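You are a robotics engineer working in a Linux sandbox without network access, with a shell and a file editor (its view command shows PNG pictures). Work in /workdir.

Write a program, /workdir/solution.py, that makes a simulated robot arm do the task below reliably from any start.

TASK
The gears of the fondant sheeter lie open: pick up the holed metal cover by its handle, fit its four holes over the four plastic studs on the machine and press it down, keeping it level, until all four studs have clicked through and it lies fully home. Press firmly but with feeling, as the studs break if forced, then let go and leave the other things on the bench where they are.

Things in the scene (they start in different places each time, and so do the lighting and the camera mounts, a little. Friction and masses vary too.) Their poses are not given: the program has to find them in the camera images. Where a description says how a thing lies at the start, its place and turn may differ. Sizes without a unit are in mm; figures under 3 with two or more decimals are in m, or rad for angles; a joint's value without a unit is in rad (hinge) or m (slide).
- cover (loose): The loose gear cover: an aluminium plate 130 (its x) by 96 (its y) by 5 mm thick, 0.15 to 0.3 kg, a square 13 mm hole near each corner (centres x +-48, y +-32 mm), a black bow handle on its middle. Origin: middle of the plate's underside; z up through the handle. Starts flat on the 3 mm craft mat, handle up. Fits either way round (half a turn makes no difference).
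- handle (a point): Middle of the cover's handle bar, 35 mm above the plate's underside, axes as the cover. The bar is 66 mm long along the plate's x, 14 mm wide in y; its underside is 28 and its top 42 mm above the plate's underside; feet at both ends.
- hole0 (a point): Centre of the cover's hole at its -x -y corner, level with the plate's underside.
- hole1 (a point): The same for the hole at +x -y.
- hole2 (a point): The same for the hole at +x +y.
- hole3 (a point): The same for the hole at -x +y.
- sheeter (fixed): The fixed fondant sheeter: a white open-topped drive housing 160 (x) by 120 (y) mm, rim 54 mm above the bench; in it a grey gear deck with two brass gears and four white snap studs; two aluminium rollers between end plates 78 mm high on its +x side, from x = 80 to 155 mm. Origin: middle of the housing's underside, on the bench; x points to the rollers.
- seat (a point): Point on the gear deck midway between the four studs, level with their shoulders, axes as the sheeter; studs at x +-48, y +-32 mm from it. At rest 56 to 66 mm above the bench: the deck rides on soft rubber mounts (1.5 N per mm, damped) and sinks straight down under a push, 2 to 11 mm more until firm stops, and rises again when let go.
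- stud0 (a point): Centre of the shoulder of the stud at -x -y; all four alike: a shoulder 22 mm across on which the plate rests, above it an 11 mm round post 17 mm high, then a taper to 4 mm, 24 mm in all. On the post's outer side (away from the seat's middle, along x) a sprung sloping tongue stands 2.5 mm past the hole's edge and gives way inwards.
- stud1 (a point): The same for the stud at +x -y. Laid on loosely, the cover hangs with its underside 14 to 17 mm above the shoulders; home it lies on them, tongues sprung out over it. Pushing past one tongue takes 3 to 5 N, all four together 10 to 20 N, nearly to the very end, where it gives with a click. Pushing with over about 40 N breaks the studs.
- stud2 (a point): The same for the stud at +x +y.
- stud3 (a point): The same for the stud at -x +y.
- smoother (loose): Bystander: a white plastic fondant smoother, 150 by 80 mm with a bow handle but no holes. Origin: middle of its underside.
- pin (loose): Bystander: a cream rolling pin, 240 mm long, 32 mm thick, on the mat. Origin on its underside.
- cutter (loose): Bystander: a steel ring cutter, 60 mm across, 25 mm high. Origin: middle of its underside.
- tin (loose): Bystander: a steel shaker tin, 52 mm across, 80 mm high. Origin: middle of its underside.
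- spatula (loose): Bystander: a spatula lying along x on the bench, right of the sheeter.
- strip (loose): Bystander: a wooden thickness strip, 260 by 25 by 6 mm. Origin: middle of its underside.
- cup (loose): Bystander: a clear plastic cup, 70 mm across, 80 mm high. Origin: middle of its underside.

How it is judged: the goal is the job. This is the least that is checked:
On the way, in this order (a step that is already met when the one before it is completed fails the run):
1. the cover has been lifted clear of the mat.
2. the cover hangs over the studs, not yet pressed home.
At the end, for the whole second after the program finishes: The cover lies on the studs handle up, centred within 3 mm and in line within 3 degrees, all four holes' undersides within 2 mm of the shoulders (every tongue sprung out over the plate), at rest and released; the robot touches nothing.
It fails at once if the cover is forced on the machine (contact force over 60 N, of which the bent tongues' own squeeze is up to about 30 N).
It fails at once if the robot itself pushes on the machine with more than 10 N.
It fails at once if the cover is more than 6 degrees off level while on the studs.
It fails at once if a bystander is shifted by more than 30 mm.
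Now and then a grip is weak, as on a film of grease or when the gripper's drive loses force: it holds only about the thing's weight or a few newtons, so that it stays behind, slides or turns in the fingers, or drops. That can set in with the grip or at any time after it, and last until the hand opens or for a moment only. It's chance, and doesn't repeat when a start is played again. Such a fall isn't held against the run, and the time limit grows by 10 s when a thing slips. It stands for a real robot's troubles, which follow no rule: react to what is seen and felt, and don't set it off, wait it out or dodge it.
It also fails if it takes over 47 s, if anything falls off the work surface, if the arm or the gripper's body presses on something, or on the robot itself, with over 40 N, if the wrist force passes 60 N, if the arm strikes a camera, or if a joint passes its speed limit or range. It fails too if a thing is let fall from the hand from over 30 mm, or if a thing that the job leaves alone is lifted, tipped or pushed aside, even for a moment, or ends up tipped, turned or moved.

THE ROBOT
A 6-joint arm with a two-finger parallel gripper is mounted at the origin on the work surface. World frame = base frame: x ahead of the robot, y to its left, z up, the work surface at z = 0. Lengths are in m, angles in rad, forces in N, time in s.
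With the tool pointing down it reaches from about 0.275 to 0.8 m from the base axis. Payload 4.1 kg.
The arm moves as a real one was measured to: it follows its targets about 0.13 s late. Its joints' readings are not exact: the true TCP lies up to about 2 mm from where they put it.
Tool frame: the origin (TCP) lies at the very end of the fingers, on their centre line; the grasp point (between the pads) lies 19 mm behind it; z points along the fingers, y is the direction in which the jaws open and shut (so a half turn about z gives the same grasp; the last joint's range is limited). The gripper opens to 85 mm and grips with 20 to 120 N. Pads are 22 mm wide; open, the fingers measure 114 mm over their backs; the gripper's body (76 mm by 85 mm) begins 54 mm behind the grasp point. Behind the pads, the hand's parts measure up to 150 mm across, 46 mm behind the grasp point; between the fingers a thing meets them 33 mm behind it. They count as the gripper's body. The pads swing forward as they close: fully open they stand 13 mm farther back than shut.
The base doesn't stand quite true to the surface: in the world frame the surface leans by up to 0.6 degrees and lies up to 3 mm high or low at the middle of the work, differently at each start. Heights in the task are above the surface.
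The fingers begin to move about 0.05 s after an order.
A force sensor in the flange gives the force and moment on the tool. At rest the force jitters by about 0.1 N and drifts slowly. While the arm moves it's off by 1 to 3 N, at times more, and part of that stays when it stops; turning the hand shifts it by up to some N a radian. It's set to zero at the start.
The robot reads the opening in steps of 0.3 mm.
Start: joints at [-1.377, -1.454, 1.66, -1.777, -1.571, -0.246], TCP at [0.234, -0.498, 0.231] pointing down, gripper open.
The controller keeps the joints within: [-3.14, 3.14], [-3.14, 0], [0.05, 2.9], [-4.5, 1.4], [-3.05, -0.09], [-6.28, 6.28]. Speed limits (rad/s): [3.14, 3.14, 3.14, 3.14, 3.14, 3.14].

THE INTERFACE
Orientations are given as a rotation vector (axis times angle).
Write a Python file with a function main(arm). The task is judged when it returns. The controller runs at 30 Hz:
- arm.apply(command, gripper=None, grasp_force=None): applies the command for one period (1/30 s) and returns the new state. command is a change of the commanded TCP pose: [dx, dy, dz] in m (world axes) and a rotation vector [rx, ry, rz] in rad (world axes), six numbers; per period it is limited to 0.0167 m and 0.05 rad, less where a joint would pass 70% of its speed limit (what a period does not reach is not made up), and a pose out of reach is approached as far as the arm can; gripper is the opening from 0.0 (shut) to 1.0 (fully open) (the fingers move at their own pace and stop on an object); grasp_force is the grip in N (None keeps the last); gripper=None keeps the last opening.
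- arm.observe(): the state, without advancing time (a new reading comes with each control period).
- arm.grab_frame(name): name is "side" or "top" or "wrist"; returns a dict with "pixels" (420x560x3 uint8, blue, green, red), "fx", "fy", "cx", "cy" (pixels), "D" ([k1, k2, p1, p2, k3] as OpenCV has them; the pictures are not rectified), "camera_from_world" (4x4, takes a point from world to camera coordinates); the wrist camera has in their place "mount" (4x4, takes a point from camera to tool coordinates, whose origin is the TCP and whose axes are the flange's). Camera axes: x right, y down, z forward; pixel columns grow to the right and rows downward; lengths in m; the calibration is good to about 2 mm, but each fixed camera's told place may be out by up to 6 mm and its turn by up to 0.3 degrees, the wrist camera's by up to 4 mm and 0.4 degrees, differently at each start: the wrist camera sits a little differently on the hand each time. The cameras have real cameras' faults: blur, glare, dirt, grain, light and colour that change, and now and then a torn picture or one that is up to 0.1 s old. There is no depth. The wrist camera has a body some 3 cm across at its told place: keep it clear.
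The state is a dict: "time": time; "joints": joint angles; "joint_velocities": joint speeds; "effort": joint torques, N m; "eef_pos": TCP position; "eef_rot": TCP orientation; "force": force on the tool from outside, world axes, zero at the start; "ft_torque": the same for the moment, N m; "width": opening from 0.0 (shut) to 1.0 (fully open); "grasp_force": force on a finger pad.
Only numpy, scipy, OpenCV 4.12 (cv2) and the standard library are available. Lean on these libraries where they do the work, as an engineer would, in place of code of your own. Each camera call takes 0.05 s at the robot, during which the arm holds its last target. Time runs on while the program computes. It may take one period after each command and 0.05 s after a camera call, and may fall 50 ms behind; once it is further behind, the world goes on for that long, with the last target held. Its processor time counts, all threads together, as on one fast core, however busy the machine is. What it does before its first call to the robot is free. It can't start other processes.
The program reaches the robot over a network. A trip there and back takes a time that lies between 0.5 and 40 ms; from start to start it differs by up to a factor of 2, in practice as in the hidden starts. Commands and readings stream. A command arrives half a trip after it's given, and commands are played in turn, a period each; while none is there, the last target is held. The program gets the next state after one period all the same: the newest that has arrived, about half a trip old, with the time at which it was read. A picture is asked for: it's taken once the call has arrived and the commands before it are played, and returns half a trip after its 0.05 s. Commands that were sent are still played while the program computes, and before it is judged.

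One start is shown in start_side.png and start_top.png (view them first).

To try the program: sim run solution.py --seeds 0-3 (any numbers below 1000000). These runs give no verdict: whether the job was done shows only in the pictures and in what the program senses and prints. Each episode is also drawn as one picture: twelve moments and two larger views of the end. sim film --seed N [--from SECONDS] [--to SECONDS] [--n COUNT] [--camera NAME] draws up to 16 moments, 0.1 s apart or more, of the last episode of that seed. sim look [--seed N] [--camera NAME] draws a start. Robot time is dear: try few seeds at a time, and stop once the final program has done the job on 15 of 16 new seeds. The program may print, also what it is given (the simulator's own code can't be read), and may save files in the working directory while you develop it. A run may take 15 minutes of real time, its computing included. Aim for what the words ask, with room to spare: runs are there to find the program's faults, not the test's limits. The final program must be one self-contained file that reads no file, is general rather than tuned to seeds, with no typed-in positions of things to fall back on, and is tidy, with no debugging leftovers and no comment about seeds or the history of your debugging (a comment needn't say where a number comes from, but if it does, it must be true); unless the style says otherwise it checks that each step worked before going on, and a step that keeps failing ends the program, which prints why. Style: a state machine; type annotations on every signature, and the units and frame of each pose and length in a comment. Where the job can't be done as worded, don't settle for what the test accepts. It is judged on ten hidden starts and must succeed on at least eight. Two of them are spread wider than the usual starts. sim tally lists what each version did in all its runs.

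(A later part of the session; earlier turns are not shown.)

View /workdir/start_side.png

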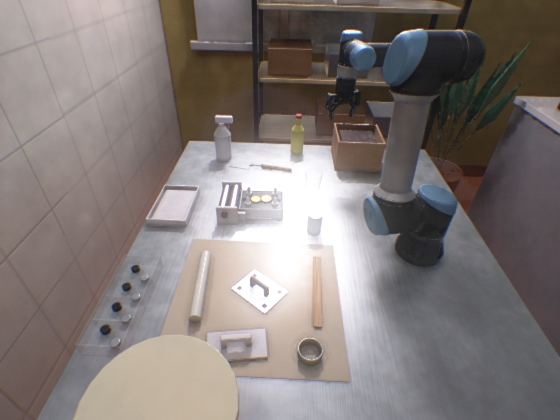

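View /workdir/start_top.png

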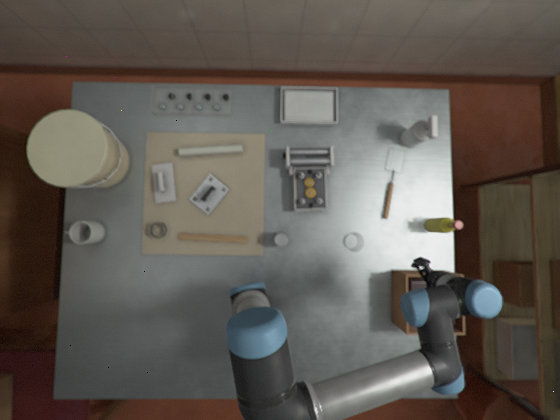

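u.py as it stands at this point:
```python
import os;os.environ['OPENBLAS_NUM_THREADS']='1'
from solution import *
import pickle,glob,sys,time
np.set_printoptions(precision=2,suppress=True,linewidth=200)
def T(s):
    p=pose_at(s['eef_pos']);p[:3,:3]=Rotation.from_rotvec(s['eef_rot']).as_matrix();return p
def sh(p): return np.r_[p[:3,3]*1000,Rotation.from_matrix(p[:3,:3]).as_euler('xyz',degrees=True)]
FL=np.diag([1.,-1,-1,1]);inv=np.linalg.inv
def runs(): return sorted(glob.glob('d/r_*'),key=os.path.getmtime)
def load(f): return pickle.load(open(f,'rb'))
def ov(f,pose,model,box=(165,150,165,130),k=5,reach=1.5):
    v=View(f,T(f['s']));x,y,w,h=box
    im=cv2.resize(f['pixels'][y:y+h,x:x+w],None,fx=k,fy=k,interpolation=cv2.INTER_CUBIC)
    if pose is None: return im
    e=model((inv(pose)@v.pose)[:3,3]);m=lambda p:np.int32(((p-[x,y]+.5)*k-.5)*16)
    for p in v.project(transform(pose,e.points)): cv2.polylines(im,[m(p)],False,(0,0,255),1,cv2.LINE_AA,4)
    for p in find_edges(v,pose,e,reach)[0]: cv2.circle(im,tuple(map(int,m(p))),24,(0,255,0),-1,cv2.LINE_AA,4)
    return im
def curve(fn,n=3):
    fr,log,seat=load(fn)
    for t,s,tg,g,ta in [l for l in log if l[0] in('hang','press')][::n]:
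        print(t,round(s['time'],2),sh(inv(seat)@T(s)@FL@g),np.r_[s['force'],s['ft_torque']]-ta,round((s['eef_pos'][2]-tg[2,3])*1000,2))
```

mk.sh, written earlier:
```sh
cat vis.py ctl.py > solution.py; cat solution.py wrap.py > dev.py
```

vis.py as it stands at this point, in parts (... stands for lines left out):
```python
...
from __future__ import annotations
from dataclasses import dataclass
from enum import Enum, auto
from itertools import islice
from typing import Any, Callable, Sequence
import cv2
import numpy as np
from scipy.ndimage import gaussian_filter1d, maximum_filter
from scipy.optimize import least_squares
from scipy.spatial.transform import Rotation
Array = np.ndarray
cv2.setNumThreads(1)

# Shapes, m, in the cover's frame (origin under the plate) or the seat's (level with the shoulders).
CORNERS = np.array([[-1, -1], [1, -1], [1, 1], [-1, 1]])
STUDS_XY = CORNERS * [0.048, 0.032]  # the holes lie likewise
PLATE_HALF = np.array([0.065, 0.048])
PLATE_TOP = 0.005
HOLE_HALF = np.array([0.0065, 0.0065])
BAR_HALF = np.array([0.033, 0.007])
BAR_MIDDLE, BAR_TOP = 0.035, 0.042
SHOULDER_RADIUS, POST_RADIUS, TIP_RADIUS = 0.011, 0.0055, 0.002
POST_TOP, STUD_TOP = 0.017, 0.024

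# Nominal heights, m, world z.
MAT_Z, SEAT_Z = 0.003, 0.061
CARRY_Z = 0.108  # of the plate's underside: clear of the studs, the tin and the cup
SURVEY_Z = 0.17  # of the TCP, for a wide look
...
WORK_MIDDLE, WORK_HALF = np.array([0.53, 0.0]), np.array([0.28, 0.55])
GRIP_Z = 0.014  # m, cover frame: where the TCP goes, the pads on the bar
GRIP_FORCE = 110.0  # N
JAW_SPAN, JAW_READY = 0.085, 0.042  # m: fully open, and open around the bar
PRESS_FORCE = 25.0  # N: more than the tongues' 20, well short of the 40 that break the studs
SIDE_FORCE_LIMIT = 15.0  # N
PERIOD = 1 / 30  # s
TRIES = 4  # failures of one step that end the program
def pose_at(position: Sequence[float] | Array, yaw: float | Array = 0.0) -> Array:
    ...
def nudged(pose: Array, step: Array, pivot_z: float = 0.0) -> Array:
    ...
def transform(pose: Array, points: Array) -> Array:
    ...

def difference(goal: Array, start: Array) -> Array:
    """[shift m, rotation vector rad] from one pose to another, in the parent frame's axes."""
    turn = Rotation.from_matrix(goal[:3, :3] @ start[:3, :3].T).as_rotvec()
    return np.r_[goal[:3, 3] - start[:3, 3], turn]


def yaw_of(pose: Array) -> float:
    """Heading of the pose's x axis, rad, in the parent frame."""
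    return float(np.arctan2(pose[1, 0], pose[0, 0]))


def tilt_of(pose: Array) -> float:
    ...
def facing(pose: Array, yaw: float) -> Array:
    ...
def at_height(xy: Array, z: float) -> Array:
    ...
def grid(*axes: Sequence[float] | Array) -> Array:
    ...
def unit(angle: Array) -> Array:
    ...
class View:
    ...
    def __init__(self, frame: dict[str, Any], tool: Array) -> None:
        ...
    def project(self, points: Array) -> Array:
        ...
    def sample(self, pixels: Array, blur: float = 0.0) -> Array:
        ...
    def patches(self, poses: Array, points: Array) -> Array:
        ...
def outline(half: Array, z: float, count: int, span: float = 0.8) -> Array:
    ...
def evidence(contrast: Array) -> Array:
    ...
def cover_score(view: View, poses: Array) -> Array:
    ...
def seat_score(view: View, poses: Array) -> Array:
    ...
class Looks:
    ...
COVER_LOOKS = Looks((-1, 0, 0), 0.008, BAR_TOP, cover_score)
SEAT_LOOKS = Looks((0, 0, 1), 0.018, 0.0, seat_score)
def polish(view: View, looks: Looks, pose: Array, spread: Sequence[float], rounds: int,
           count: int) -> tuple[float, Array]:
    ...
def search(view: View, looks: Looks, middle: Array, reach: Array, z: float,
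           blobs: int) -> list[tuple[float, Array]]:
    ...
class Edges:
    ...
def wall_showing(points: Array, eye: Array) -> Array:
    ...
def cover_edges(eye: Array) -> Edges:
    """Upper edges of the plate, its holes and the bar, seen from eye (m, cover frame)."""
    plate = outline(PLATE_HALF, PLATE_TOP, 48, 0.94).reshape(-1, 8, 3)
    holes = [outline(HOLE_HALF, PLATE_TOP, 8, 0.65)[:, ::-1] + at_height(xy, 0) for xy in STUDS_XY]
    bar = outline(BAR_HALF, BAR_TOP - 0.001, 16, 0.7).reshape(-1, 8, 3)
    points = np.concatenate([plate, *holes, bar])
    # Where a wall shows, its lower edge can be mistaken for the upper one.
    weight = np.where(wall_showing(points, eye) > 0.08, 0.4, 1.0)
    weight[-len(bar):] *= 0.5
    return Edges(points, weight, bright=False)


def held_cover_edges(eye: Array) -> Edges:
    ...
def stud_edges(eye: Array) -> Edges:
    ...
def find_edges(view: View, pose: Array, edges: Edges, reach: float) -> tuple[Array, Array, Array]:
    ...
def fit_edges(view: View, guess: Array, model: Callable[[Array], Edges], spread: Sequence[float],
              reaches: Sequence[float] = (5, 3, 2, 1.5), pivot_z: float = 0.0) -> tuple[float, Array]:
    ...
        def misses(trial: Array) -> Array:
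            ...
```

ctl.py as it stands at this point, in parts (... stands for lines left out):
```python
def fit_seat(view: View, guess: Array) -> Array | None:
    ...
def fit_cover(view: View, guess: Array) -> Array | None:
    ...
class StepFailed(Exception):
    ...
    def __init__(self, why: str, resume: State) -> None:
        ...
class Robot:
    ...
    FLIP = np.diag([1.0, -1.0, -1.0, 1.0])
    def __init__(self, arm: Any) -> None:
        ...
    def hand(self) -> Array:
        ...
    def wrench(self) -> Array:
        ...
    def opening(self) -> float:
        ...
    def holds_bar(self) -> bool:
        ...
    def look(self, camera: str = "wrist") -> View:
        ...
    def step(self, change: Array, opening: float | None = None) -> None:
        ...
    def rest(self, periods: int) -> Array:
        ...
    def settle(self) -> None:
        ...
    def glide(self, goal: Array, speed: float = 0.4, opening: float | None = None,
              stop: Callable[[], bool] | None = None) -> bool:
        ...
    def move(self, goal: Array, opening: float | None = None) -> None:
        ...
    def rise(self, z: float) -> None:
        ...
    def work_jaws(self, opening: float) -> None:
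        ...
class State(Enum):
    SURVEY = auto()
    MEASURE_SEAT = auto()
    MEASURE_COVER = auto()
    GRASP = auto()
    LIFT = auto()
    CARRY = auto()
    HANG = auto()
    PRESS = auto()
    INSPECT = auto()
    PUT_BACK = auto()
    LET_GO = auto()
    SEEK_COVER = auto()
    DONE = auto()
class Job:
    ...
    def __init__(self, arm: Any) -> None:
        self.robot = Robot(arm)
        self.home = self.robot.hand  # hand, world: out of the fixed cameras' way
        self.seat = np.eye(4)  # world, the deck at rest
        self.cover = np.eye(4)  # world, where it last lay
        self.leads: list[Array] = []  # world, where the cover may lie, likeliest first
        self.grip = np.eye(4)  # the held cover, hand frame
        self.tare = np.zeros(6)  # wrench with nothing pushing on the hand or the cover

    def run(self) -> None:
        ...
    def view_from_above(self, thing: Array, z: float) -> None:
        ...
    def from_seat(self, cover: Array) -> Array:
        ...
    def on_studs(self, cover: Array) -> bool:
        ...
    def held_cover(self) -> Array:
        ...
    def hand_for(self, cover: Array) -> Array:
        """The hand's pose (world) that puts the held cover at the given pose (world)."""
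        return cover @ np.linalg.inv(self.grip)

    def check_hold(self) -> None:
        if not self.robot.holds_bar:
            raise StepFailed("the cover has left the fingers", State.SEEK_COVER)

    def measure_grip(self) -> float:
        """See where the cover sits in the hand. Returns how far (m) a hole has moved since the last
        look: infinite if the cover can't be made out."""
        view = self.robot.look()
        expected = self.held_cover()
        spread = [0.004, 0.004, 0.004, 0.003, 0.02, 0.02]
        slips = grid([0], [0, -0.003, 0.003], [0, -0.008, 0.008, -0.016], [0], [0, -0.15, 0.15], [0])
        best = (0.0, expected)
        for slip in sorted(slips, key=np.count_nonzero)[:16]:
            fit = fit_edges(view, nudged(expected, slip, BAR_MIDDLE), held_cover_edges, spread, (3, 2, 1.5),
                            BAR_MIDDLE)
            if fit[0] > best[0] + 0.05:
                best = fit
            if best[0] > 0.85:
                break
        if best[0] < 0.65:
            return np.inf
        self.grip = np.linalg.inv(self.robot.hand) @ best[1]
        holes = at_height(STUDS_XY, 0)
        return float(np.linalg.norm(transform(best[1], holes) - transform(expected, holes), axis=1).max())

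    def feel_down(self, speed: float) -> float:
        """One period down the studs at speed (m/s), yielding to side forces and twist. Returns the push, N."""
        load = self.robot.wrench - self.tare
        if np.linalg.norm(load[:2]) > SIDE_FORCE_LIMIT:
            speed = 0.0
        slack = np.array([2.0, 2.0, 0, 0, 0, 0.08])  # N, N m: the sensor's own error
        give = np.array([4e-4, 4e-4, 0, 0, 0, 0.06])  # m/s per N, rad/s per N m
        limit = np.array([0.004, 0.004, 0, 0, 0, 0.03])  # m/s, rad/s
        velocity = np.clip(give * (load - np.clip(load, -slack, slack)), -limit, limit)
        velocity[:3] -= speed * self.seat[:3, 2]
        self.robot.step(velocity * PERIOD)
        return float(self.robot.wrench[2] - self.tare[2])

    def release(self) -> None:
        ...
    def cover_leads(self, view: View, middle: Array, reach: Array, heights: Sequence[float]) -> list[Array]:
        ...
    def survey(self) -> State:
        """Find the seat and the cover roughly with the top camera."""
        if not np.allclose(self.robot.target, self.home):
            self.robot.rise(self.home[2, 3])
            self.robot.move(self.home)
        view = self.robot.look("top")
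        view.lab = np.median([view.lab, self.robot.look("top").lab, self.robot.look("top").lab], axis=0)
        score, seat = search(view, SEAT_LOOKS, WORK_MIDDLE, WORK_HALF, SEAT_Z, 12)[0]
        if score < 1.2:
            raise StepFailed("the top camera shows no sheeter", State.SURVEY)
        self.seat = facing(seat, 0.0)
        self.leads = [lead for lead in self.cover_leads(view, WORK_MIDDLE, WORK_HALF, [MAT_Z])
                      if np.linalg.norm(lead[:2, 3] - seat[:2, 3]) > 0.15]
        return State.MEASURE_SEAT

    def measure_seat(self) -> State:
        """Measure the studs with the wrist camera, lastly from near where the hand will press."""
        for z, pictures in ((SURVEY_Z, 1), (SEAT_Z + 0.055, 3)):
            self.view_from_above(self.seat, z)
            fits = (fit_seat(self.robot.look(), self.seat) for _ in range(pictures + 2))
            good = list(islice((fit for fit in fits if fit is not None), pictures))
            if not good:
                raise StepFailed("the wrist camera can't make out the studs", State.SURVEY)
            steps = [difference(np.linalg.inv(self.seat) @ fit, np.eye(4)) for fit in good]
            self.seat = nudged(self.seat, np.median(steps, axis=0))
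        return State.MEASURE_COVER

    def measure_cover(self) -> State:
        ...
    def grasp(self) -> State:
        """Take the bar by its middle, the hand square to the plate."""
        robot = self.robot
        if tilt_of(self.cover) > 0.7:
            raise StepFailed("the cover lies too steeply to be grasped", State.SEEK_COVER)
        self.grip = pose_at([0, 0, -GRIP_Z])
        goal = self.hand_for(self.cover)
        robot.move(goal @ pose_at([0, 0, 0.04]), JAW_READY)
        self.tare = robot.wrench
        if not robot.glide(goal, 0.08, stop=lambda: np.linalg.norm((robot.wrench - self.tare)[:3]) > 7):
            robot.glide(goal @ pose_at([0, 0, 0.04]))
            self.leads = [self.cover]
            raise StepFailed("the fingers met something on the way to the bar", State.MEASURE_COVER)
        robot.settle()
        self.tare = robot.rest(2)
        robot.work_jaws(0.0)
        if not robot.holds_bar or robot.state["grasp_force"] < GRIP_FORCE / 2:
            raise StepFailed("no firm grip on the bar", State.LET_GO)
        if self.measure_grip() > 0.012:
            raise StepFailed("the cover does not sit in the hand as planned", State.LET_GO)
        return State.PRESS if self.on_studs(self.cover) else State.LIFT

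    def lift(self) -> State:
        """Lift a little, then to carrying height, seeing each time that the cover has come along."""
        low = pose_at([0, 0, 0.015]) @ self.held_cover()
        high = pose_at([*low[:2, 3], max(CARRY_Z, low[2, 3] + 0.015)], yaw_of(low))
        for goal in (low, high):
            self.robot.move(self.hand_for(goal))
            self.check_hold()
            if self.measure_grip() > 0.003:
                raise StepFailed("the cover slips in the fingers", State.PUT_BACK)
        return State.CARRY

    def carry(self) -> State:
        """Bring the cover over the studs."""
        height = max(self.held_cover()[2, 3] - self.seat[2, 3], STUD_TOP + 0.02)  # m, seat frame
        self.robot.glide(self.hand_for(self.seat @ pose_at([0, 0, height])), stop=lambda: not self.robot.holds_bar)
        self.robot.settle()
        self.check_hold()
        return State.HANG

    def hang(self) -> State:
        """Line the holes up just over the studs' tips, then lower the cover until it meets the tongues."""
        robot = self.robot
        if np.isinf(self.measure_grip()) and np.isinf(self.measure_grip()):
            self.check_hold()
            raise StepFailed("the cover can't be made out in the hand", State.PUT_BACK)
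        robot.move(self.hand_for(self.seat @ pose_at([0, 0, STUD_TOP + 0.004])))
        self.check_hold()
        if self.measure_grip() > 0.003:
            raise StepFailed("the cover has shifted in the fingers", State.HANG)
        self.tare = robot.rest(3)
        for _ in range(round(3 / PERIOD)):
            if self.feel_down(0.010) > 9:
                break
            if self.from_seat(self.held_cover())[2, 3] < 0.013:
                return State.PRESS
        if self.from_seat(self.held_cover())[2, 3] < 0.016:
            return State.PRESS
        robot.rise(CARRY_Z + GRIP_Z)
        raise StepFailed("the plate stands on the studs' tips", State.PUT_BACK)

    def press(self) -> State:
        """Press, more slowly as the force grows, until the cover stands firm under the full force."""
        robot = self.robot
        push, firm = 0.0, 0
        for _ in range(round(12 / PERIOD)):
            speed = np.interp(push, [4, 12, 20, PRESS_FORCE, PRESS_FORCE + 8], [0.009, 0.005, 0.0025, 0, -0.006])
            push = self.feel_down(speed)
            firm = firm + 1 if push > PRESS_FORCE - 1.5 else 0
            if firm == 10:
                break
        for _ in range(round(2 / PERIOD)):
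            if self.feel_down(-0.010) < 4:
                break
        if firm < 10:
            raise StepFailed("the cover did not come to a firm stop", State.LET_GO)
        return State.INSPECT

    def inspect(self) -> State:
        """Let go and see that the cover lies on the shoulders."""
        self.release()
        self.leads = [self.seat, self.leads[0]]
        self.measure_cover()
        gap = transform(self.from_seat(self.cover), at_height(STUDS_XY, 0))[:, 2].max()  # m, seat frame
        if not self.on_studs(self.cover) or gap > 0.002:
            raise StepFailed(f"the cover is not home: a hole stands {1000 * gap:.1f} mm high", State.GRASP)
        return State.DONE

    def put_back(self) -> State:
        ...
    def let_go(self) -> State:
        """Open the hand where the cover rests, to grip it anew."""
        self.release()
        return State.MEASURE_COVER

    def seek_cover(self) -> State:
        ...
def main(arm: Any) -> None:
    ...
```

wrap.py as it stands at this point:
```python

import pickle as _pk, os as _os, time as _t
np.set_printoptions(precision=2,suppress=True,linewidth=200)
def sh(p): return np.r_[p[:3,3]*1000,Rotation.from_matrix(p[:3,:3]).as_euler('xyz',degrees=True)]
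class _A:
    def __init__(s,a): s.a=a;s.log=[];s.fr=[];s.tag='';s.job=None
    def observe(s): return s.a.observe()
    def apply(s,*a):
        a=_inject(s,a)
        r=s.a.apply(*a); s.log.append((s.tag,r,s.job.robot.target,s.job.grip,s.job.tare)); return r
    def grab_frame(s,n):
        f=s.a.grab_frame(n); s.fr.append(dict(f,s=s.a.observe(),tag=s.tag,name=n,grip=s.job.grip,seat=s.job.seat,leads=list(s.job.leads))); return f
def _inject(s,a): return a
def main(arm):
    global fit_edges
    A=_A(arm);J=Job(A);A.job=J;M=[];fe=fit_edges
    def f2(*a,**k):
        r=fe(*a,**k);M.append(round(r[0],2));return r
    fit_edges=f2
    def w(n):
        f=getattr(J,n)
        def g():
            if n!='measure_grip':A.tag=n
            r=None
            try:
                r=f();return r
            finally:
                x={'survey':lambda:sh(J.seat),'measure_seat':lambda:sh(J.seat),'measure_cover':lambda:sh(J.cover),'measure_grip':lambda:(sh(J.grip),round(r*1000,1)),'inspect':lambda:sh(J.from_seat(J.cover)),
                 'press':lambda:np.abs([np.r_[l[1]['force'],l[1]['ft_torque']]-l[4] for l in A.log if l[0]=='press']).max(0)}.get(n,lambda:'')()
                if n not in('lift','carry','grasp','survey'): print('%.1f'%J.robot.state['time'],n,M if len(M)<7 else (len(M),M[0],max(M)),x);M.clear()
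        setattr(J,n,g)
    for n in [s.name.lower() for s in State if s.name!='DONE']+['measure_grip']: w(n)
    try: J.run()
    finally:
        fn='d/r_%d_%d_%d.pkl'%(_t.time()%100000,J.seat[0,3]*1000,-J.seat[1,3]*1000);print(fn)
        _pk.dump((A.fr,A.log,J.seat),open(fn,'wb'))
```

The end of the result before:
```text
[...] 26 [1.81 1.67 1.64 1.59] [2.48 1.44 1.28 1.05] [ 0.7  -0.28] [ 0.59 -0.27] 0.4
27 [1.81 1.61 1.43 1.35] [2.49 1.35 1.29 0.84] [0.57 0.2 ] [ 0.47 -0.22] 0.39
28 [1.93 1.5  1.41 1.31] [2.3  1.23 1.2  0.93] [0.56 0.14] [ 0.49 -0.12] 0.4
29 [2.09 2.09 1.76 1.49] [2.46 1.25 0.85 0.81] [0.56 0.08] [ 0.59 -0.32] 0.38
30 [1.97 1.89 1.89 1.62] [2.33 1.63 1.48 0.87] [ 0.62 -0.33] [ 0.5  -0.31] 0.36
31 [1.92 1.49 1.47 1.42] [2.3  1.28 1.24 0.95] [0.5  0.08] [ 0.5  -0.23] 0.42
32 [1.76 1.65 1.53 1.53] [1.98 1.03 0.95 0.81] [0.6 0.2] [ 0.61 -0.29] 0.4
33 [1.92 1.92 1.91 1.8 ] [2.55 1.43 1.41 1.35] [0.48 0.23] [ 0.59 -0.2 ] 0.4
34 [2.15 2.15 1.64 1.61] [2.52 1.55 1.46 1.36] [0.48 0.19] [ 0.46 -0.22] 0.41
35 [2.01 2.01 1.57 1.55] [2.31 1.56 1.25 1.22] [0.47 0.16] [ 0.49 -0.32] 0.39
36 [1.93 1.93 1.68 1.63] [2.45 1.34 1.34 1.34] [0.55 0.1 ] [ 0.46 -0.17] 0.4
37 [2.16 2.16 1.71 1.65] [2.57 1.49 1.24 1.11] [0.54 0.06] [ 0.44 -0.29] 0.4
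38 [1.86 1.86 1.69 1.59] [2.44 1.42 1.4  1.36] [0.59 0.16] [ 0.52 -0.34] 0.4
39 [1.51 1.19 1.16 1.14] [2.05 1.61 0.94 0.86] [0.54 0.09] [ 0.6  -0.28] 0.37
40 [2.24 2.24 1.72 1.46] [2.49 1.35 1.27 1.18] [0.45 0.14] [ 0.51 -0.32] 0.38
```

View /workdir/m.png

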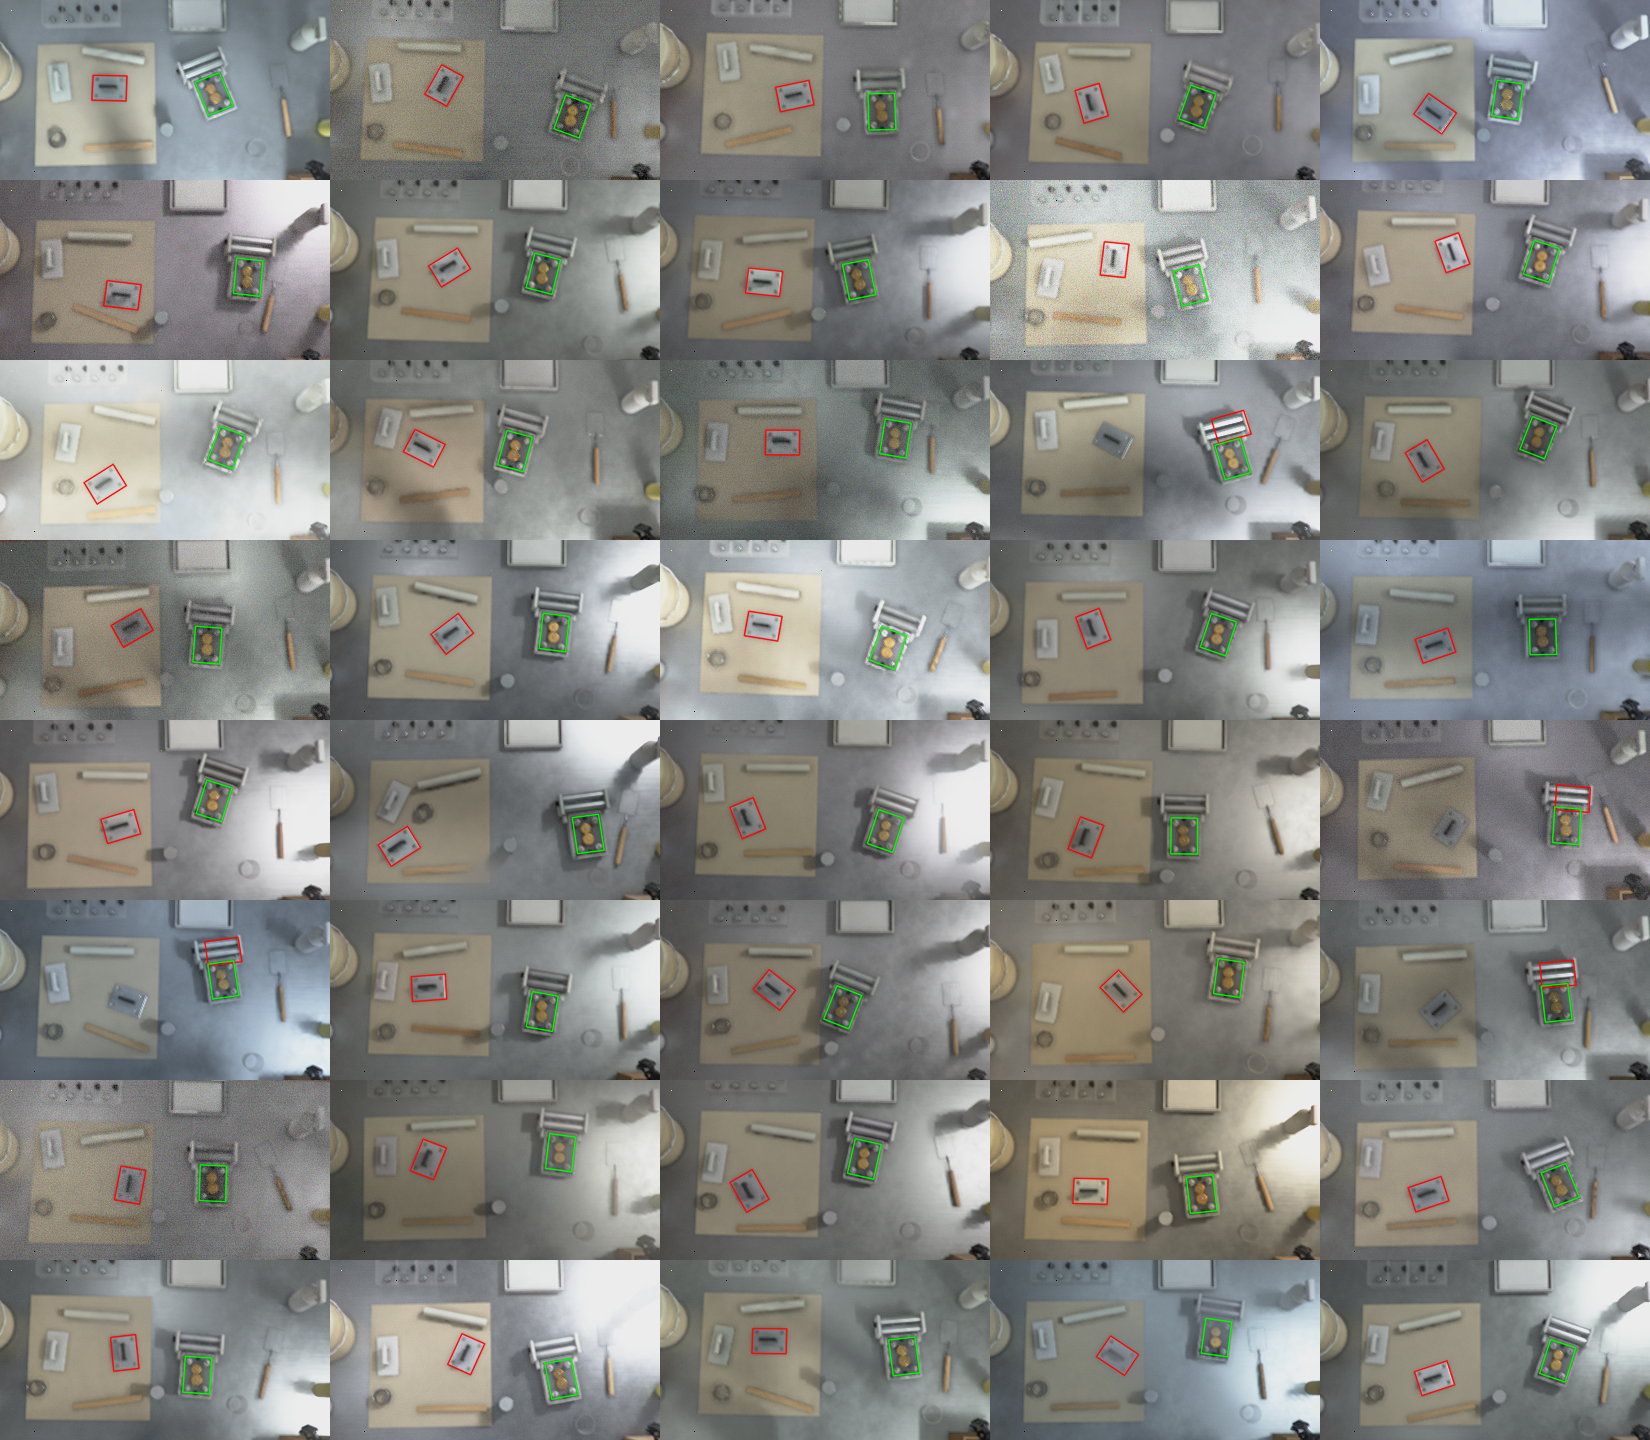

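```bash
cd /workdir; python3 - <<'E'
from u import *
fr,log,seat=load(runs()[-1])
H=[i for i,f in enumerate(fr) if f['tag'] in('grasp','lift','hang')]
I=[ov(fr[i],T(fr[i]['s'])@FL@fr[i+1]['grip'],held_cover_edges) for i in [H[0],H[1],H[2],H[3],H[-1]]]+[ov(fr[-1],fit_cover(View(fr[-1],T(fr[-1]['s'])),seat),cover_edges,(165,125,165,130))]
cv2.imwrite('m.png',np.vstack([np.hstack(I[i:i+2]) for i in(0,2,4)]))
E
```

View /workdir/m.png

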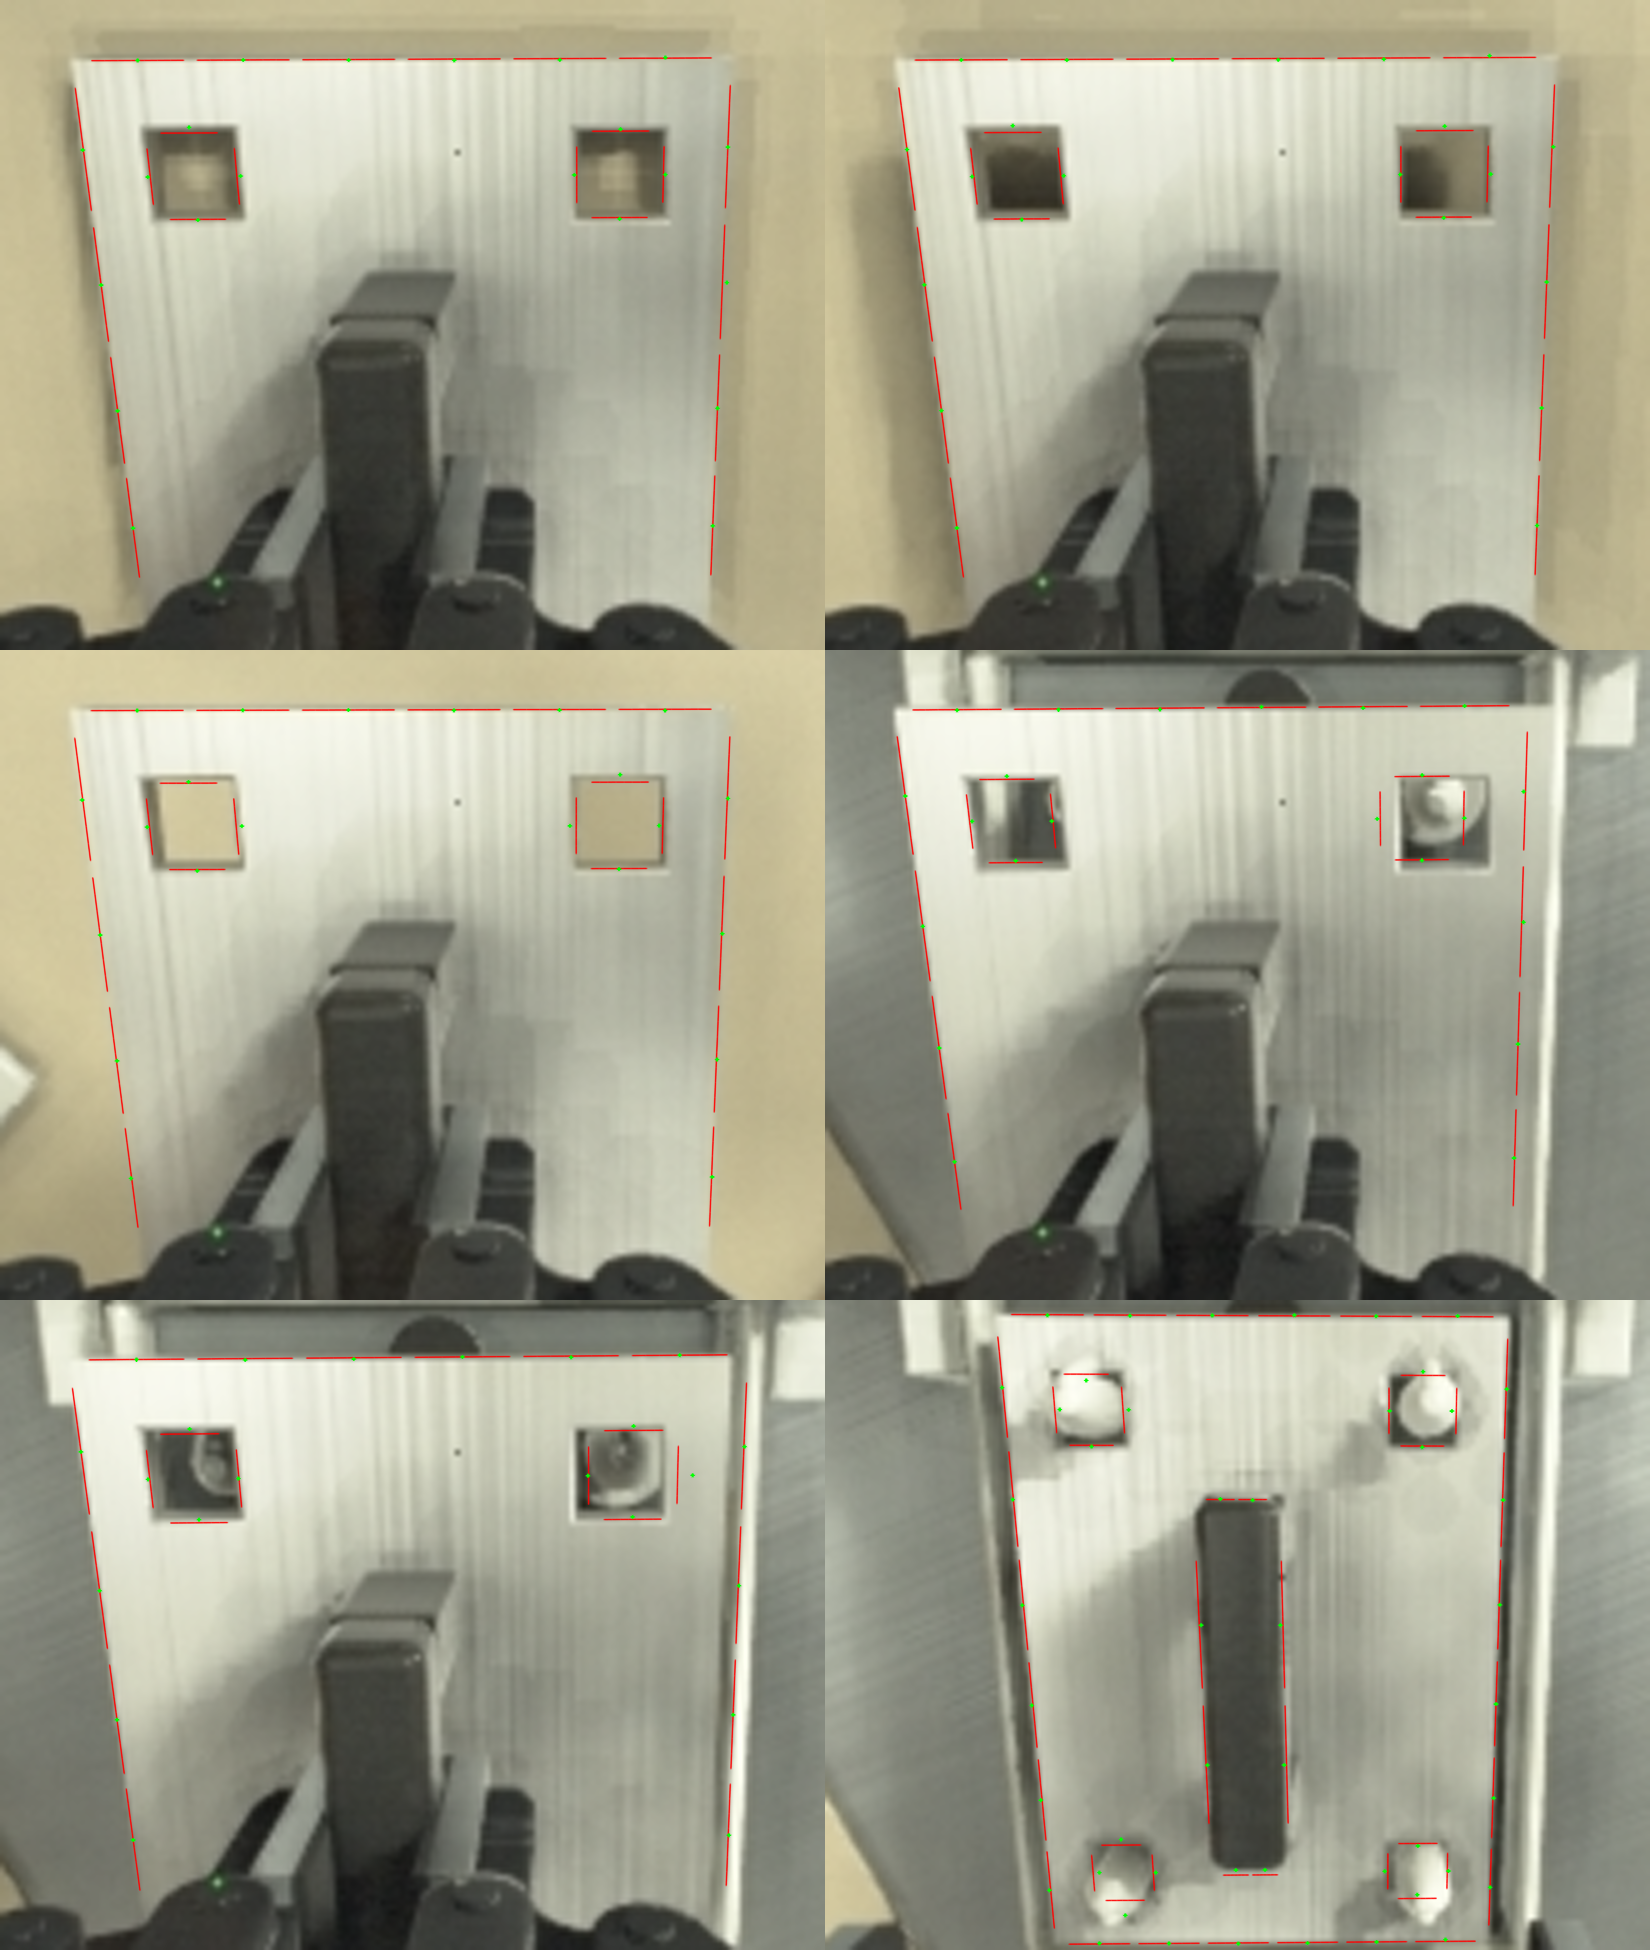

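```bash
cd /workdir; cat > ed.py <<'E'
def rep(fn,a,b):
    s=open(fn).read(); assert s.count(a)==1,(s.count(a),a); open(fn,'w').write(s.replace(a,b))
def between(fn,a,z,b):
    s=open(fn).read(); i=s.index(a); j=s.index(z,i); open(fn,'w').write(s[:i]+b+s[j:])
E
python3 - <<'E'
from ed import *
rep('vis.py','HOLE_HALF = np.array([0.0065, 0.0065])','HOLE_HALF = np.array([0.0069, 0.0069])  # as the 13 mm holes\' mouths appear in pictures')
rep('vis.py','''    weight = np.where(wall_showing(points, eye) > 0.08, 0.4, 1.0)
    weight[-len(bar):] *= 0.5
''','''    weight = np.where(wall_showing(points, eye) > 0.08, 0.6, 1.0)
    weight[len(plate):-len(bar)] *= 2  # nothing in the background resembles the holes
    weight[-len(bar):] *= 0.5
''')
between('ctl.py','    def measure_grip','    def feel_down','''    def measure_grip(self, spread: Sequence[float], starts: Array) -> Array | None:
        """The cover's pose in the hand frame, if it shows. The fit is tried from each of the starts;
        these and the spread are [m, rad] from the known grip, in the cover's frame."""
        view = self.robot.look()
        best = (0.0, self.grip)
        for start in sorted(starts, key=np.count_nonzero):
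            guess = nudged(self.held_cover(), start, BAR_MIDDLE)
            fit = fit_edges(view, guess, held_cover_edges, spread, (3, 2, 1.5) if start.any() else (2, 1.5),
                            BAR_MIDDLE)
            if fit[0] > best[0] + 0.05:
                best = fit
            if best[0] > (0.9 if start.any() else 0.75):
                break
        return np.linalg.inv(self.robot.hand) @ best[1] if best[0] > 0.65 else None

    def has_slipped(self, tolerance: float) -> bool:
        """Whether the cover has moved in the fingers by more than tolerance (m, at its holes); if so,
        its new pose in the hand is noted. Between flat pads it can only slide in x and z, and pitch."""
        slips = grid([0], [0], [0, -0.007, 0.007, -0.014, -0.021], [0], [0, -0.12, 0.12], [0])
        holes = at_height(STUDS_XY, 0)
        seen = []
        for _ in range(2):
            self.check_hold()
            grip = self.measure_grip([0.003, 0.0002, 0.004, 0.001, 0.02, 0.002], slips)
            if grip is not None:
                if np.linalg.norm(transform(grip, holes) - transform(self.grip, holes), axis=1).max() < tolerance:
                    return False
                seen.append(grip)
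        self.grip_known = bool(seen)
        self.grip = seen[-1] if seen else self.grip
        return True

''')
rep('ctl.py','''        self.tare = np.zeros(6) ''','''        self.seat_known = self.grip_known = False  # whether the wrist camera vouches for them
        self.tare = np.zeros(6) ''')
rep('ctl.py','''        if self.measure_grip() > 0.012:
            raise StepFailed("the cover does not sit in the hand as planned", State.LET_GO)
        return State.PRESS if self.on_studs(self.cover) else State.LIFT
''','''        if self.on_studs(self.cover):
            return State.PRESS
        # The closing pads have centred the bar, shifting it by the error of the camera's mount.
        shifts = grid([0], [0.001, -0.001, 0.003, -0.003, 0.005, -0.005], [0], [0], [0], [0])
        grips = [self.measure_grip([0.002, 0.004, 0.002, 0.003, 0.01, 0.01], shifts) for _ in range(3)]
        if all(grip is None for grip in grips):
            raise StepFailed("the cover does not sit in the hand as planned", State.LET_GO)
        self.grip, self.grip_known = median_pose([grip for grip in grips if grip is not None]), True
        return State.LIFT
''')
rep('ctl.py','''            steps = [difference(np.linalg.inv(self.seat) @ fit, np.eye(4)) for fit in good]
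            self.seat = nudged(self.seat, np.median(steps, axis=0))
''','''            self.seat = median_pose(good)
        self.seat_known = True
''')
rep('vis.py','def yaw_of','''def median_pose(poses: Sequence[Array]) -> Array:
    """The median of nearly equal poses, in their parent frame."""
    steps = [difference(np.linalg.inv(poses[0]) @ pose, np.eye(4)) for pose in poses]
    return nudged(poses[0], np.median(steps, axis=0))


def yaw_of''')
rep('ctl.py','''            self.check_hold()
            if self.measure_grip() > 0.003:
''','''            if self.has_slipped(0.003):
''')
between('ctl.py','        if np.isinf(self.measure_grip())','        self.tare = robot.rest(3)','''        if self.has_slipped(0.002) and not self.grip_known:
            raise StepFailed("the cover can't be made out in the hand", State.PUT_BACK)
        robot.move(self.hand_for(self.seat @ pose_at([0, 0, STUD_TOP + 0.004])))
        if self.has_slipped(0.003):
            raise StepFailed("the cover has shifted in the fingers", State.HANG)
''')
rep('ctl.py','''        robot.rise(CARRY_Z + GRIP_Z)
''','''        robot.rise(CARRY_Z + GRIP_Z)
        self.seat_known = False
''')
rep('ctl.py','''        self.release()
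        return State.MEASURE_COVER''','''        self.release()
        return State.MEASURE_COVER if self.seat_known else State.MEASURE_SEAT''')
rep('ctl.py','''        score, seat = search(view, SEAT''','''        if self.seat_known:
            self.leads = self.cover_leads(view, WORK_MIDDLE, WORK_HALF, [MAT_Z, SEAT_Z])
            return State.MEASURE_COVER
        score, seat = search(view, SEAT''')
between('ctl.py','        push, firm = 0.0, 0','    def inspect','''        push, firm, slipped = 0.0, 0, False
        for period in range(round(12 / PERIOD)):
            speed = np.interp(push, [6, 12, 20, PRESS_FORCE, PRESS_FORCE + 8], [0.006, 0.005, 0.0025, 0, -0.006])
            push = self.feel_down(speed)
            firm = firm + 1 if push > PRESS_FORCE - 2 else 0
            slipped = period % 25 == 24 and self.has_slipped(0.004)
            if firm == 10 or slipped:
                break
        for _ in range(round(2 / PERIOD)):
            if self.feel_down(-0.010) < 4:
                break
        if slipped:
            raise StepFailed("the fingers slide on the bar", State.LET_GO)
        if firm < 10:
            raise StepFailed("the cover did not come to a firm stop", State.LET_GO)
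        return State.INSPECT

''')
rep('wrap.py','def g():','def g(*a):');rep('wrap.py','r=f();','r=f(*a);')
rep('wrap.py',"(sh(J.grip),round(r*1000,1))","(A.tag+' '+str(None if r is None else sh(r))+' %.0fN'%J.robot.state['grasp_force'])")
E
sh mk.sh; sim run dev.py --seeds 1-4
```

```text
seed 1: ran (33.18 s, 1.58 s of it while the program computed)
  peaks (forces smoothed over 0.04 s; joint_speed as a share of its limit): {'wrist_N': 26.15, 'joint_speed': 0.23}
  printed:
    4.0 measure_seat [1.0, 1.0, 1.0, 1.0] [ 532.22 -225.53   60.46    0.05    0.23   20.45]
    5.8 measure_cover [0.93] [567.69 167.22   2.72   1.22   0.11  86.9 ]
    8.3 measure_grip [1.0] grasp [ -0.01   2.87 -13.38  -0.02  -0.02   0.2 ] 107N
    8.4 measure_grip [1.0] grasp [ -0.01   2.86 -13.36  -0.02  -0.02   0.2 ] 107N
    8.5 measure_grip [1.0] grasp [ -0.02   2.84 -13.37  -0.02   0.04   0.22] 107N
    9.1 measure_grip [1.0] lift [ -0.03   2.89 -13.14  -0.03   0.18   0.22] 107N
    10.1 measure_grip [0.91] lift [  0.45   2.82 -13.21  -0.02   0.03   0.18] 107N
    11.9 measure_grip (15, 0.75, 0.84) hang [  0.41   2.85 -16.39  -0.02  -3.2    0.2 ] 107N
    12.1 measure_grip (15, 0.75, 0.84) hang [  0.39   2.85 -16.39  -0.02  -3.29   0.2 ] 107N
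    12.9 measure_grip [0.87] hang [  0.42   2.71 -16.37  -0.03  -3.68   0.25] 107N
    14.7 hang [] 
    15.6 measure_grip [1.0] press [  0.22   2.78 -13.4   -0.03  -0.48   0.21] 108N
    15.6 measure_grip [1.0] press [  0.24   2.8  -13.39  -0.03  -0.57   0.22] 108N
    15.7 press [] [3.8  1.58 4.78 0.46 1.1  0.04]
    PRESS: the fingers slide on the bar
    16.8 let_go [] 
    17.6 measure_cover [0.77, 0.77, 0.77, 0.77] [ 532.9  -225.06   72.06    0.58    2.5    20.33]
    21.1 measure_grip (15, 0.69, 0.87) press [  0.37   1.52 -15.63   0.01  -0.62   0.05] 108N
    22.2 measure_grip [0.84] press [  0.33   0.19 -13.93   0.01  -0.94   0.05] 108N
    23.1 measure_grip (15, 0.68, 0.83) press [  1.04   0.35 -11.99   0.01  -2.59   0.02] 109N
    23.3 measure_grip (15, 0.72, 0.84) press [  0.98   0.52 -11.32   0.01  -1.5    0.03] 109N
    23.7 press [] [ 6.23  6.48 11.07  1.52  1.57  0.12]
    PRESS: the fingers slide on the bar
    24.7 let_go [] 
    25.5 measure_cover [0.92] [ 530.98 -225.07   60.9     0.61    2.99   20.44]
    28.7 measure_grip [0.8] press [  0.37   0.09 -15.34   0.01  -1.12   0.02] 108N
    29.6 measure_grip [0.88] press [  1.     0.72 -13.29   0.01  -0.41  -0.  ] 111N
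    30.1 press [] [ 6.23 15.86 25.68  4.14  1.59  0.22]
    31.9 measure_cover [0.92] [ 531.48 -224.72   58.78    0.75    0.6    20.4 ]
    31.9 inspect [] [-0.4   1.01 -1.69  0.69  0.37 -0.05]
    The cover is home and released.
    d/r_88809_532_225.pkl
seed 2: ran (21.7 s, 0.75 s of it while the program computed)
  peaks (forces smoothed over 0.04 s; joint_speed as a share of its limit): {'wrist_N': 24.39, 'joint_speed': 0.3}
  printed:
    3.1 measure_seat [1.0, 0.98, 0.98, 0.98] [ 450.6  -335.34   56.24   -0.07    0.35  -19.04]
    5.4 measure_cover [0.69, 0.98] [564.92 147.31   3.99   0.4    0.57 -27.81]
    8.0 measure_grip [0.88, 0.88, 0.81, 0.73, 0.81, 0.73] grasp [  0.33  -0.26 -14.07   0.03   0.04  -0.16] 107N
    8.1 measure_grip [0.93] grasp [  0.32  -0.23 -14.07   0.03   0.03  -0.17] 107N
    8.2 measure_grip [0.93] grasp [  0.32  -0.25 -14.05   0.03   0.06  -0.17] 107N
    8.8 measure_grip [0.96] lift [  0.31  -0.25 -13.96   0.03  -0.21  -0.11] 107N
    9.8 measure_grip [0.85] lift [  0.24  -0.27 -14.01   0.03   0.42  -0.15] 107N
    12.0 measure_grip [0.83] hang [  0.55  -0.25 -13.72   0.03  -0.28  -0.11] 107N
    12.7 measure_grip [0.87] hang [  0.44  -0.25 -13.85   0.03  -0.4   -0.12] 107N
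    14.5 hang [] 
    15.4 measure_grip [0.87] press [  0.49  -0.27 -14.06   0.03  -0.32  -0.1 ] 108N
    16.3 measure_grip [0.87] press [  0.44  -0.25 -14.01   0.03  -0.14  -0.13] 108N
    17.2 measure_grip [0.87] press [  0.52  -0.4  -12.31   0.02  -0.22   0.01] 109N
    18.1 measure_grip [0.82] press [  0.49  -0.24 -12.04   0.02  -0.35  -0.11] 111N
    18.5 press [] [ 5.15  4.8  25.61  1.61  1.27  0.05]
    20.3 measure_cover [0.86] [ 450.55 -335.13   55.63    1.04    0.01  -18.96]
    20.3 inspect [] [-0.11  0.18 -0.61  1.11 -0.34  0.08]
    The cover is home and released.
    d/r_88791_450_335.pkl
seed 3: ran (23.91 s, 1.09 s of it while the program computed)
  peaks (forces smoothed over 0.04 s; joint_speed as a share of its limit): {'wrist_N': 24.46, 'joint_speed': 0.58}
  printed:
    3.6 measure_seat [0.98, 0.93, 0.91, 0.93] [ 453.16 -230.2    61.69    0.04    0.14    3.6 ]
    5.8 measure_cover [0.96] [508.64  96.56   3.43   0.7    1.29 -76.57]
    8.4 measure_grip [0.88, 0.88, 0.74, 0.72, 0.7, 0.69] grasp [  0.33   0.19 -13.7    0.    -0.06   0.07] 107N
    8.5 measure_grip [0.88, 0.88, 0.74, 0.8, 0.74, 0.73] grasp [  0.35   0.17 -13.66  -0.    -0.16   0.07] 107N
    8.6 measure_grip [0.88, 0.88, 0.7, 0.72, 0.74, 0.69] grasp [  0.34   0.2  -13.67  -0.    -0.1    0.07] 107N
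    9.3 measure_grip [0.91] lift [  0.35   0.2  -13.68  -0.    -0.83  -0.05] 107N
    10.3 measure_grip [0.88] lift [  0.38   0.15 -13.57  -0.    -0.15   0.09] 107N
    12.5 measure_grip (15, 0.73, 0.82) hang [  0.47  -0.52 -10.46  -0.02   0.84   0.06] 107N
    12.7 measure_grip [0.77] hang [  0.43   0.19 -13.36  -0.    -0.57   0.08] 107N
    13.4 measure_grip [0.84] hang [  0.41   0.24 -13.6    0.    -0.73   0.06] 107N
    15.1 hang [] 
    16.1 measure_grip [0.76] press [  0.4    0.2  -14.16   0.01  -0.76   0.09] 108N
    16.9 measure_grip [0.92] press [  0.43   0.25 -13.74   0.01  -0.7    0.05] 108N
    17.9 measure_grip [0.93] press [  0.25   0.54 -13.41   0.01  -0.29  -0.02] 108N
    18.8 measure_grip [1.0] press [  0.23   0.62 -13.29   0.01  -0.27  -0.02] 109N
    19.7 measure_grip [0.91] press [  0.32   0.03 -11.52  -0.02  -0.38   0.08] 111N
    20.6 press [] [ 7.02  4.57 26.2   1.39  2.02  0.08]
    22.4 measure_cover [0.8, 0.83, 0.76, 0.66] [ 452.71 -229.48   60.46    1.28   -0.33    3.48]
    22.4 inspect [] [-0.41  0.75 -1.23  1.24 -0.47 -0.12]
    The cover is home and released.
    d/r_88793_453_230.pkl
seed 4: ran (22.99 s, 0.68 s of it while the program computed)
  peaks (forces smoothed over 0.04 s; joint_speed as a share of its limit): {'wrist_N': 24.61, 'joint_speed': 0.27}
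  printed:
    3.7 measure_seat [0.98, 1.0, 1.0, 1.0] [ 496.1  -189.16   63.39   -0.12    0.66  -19.21]
    5.5 measure_cover [1.0] [507.9  217.35   2.27   0.5    0.68  17.61]
    8.1 measure_grip [0.88, 0.88, 0.77, 0.72, 0.63, 0.76] grasp [  0.25   0.1  -13.35   0.07   0.17   0.21] 107N
    8.2 measure_grip [0.88, 0.88, 0.67, 0.72, 0.7, 0.76] grasp [  0.25   0.12 -13.37   0.08   0.14   0.2 ] 107N
    8.4 measure_grip [0.92] grasp [  0.25   0.1  -13.33   0.07   0.17   0.21] 107N
    9.0 measure_grip [0.93] lift [  0.21   0.14 -13.27   0.08   0.08   0.25] 107N
    10.0 measure_grip [0.96] lift [  0.19   0.09 -13.22   0.08   0.57   0.23] 107N
    11.9 measure_grip [0.84] hang [  0.41  -0.16 -12.36   0.06  -0.     0.13] 107N
    12.6 measure_grip [0.79] hang [  0.39   0.21 -13.29   0.08  -0.06   0.17] 107N
    14.3 hang [] 
    15.2 measure_grip [0.88] press [  0.28   0.23 -11.79   0.09   1.04   0.22] 108N
    16.1 measure_grip [0.87] press [  0.29   0.16 -13.38   0.08   0.01   0.29] 108N
    17.0 measure_grip [0.84] press [  0.37   0.43 -13.02   0.08   0.03   0.17] 108N
    17.9 measure_grip [0.88] press [  0.33   0.44 -12.83   0.08   0.19   0.19] 109N
    18.9 measure_grip [0.87] press [  0.23   0.3  -12.36   0.08   0.4    0.28] 111N
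    19.9 press [] [ 6.39  4.01 26.46  1.26  1.62  0.07]
    21.7 measure_cover [0.89] [ 495.78 -188.51   61.48    0.55    0.61  -19.26]
    21.7 inspect [] [-0.49  0.51 -1.91  0.67 -0.06 -0.05]
    The cover is home and released.
    d/r_88794_496_189.pkl
seed 1 drawn, picture: /workdir/pics/film_7_1.png
seed 2 drawn, picture: /workdir/pics/film_7_2.png
seed 3 drawn, picture: /workdir/pics/film_7_3.png
seed 4 drawn, picture: /workdir/pics/film_7_4.png
4 run
```

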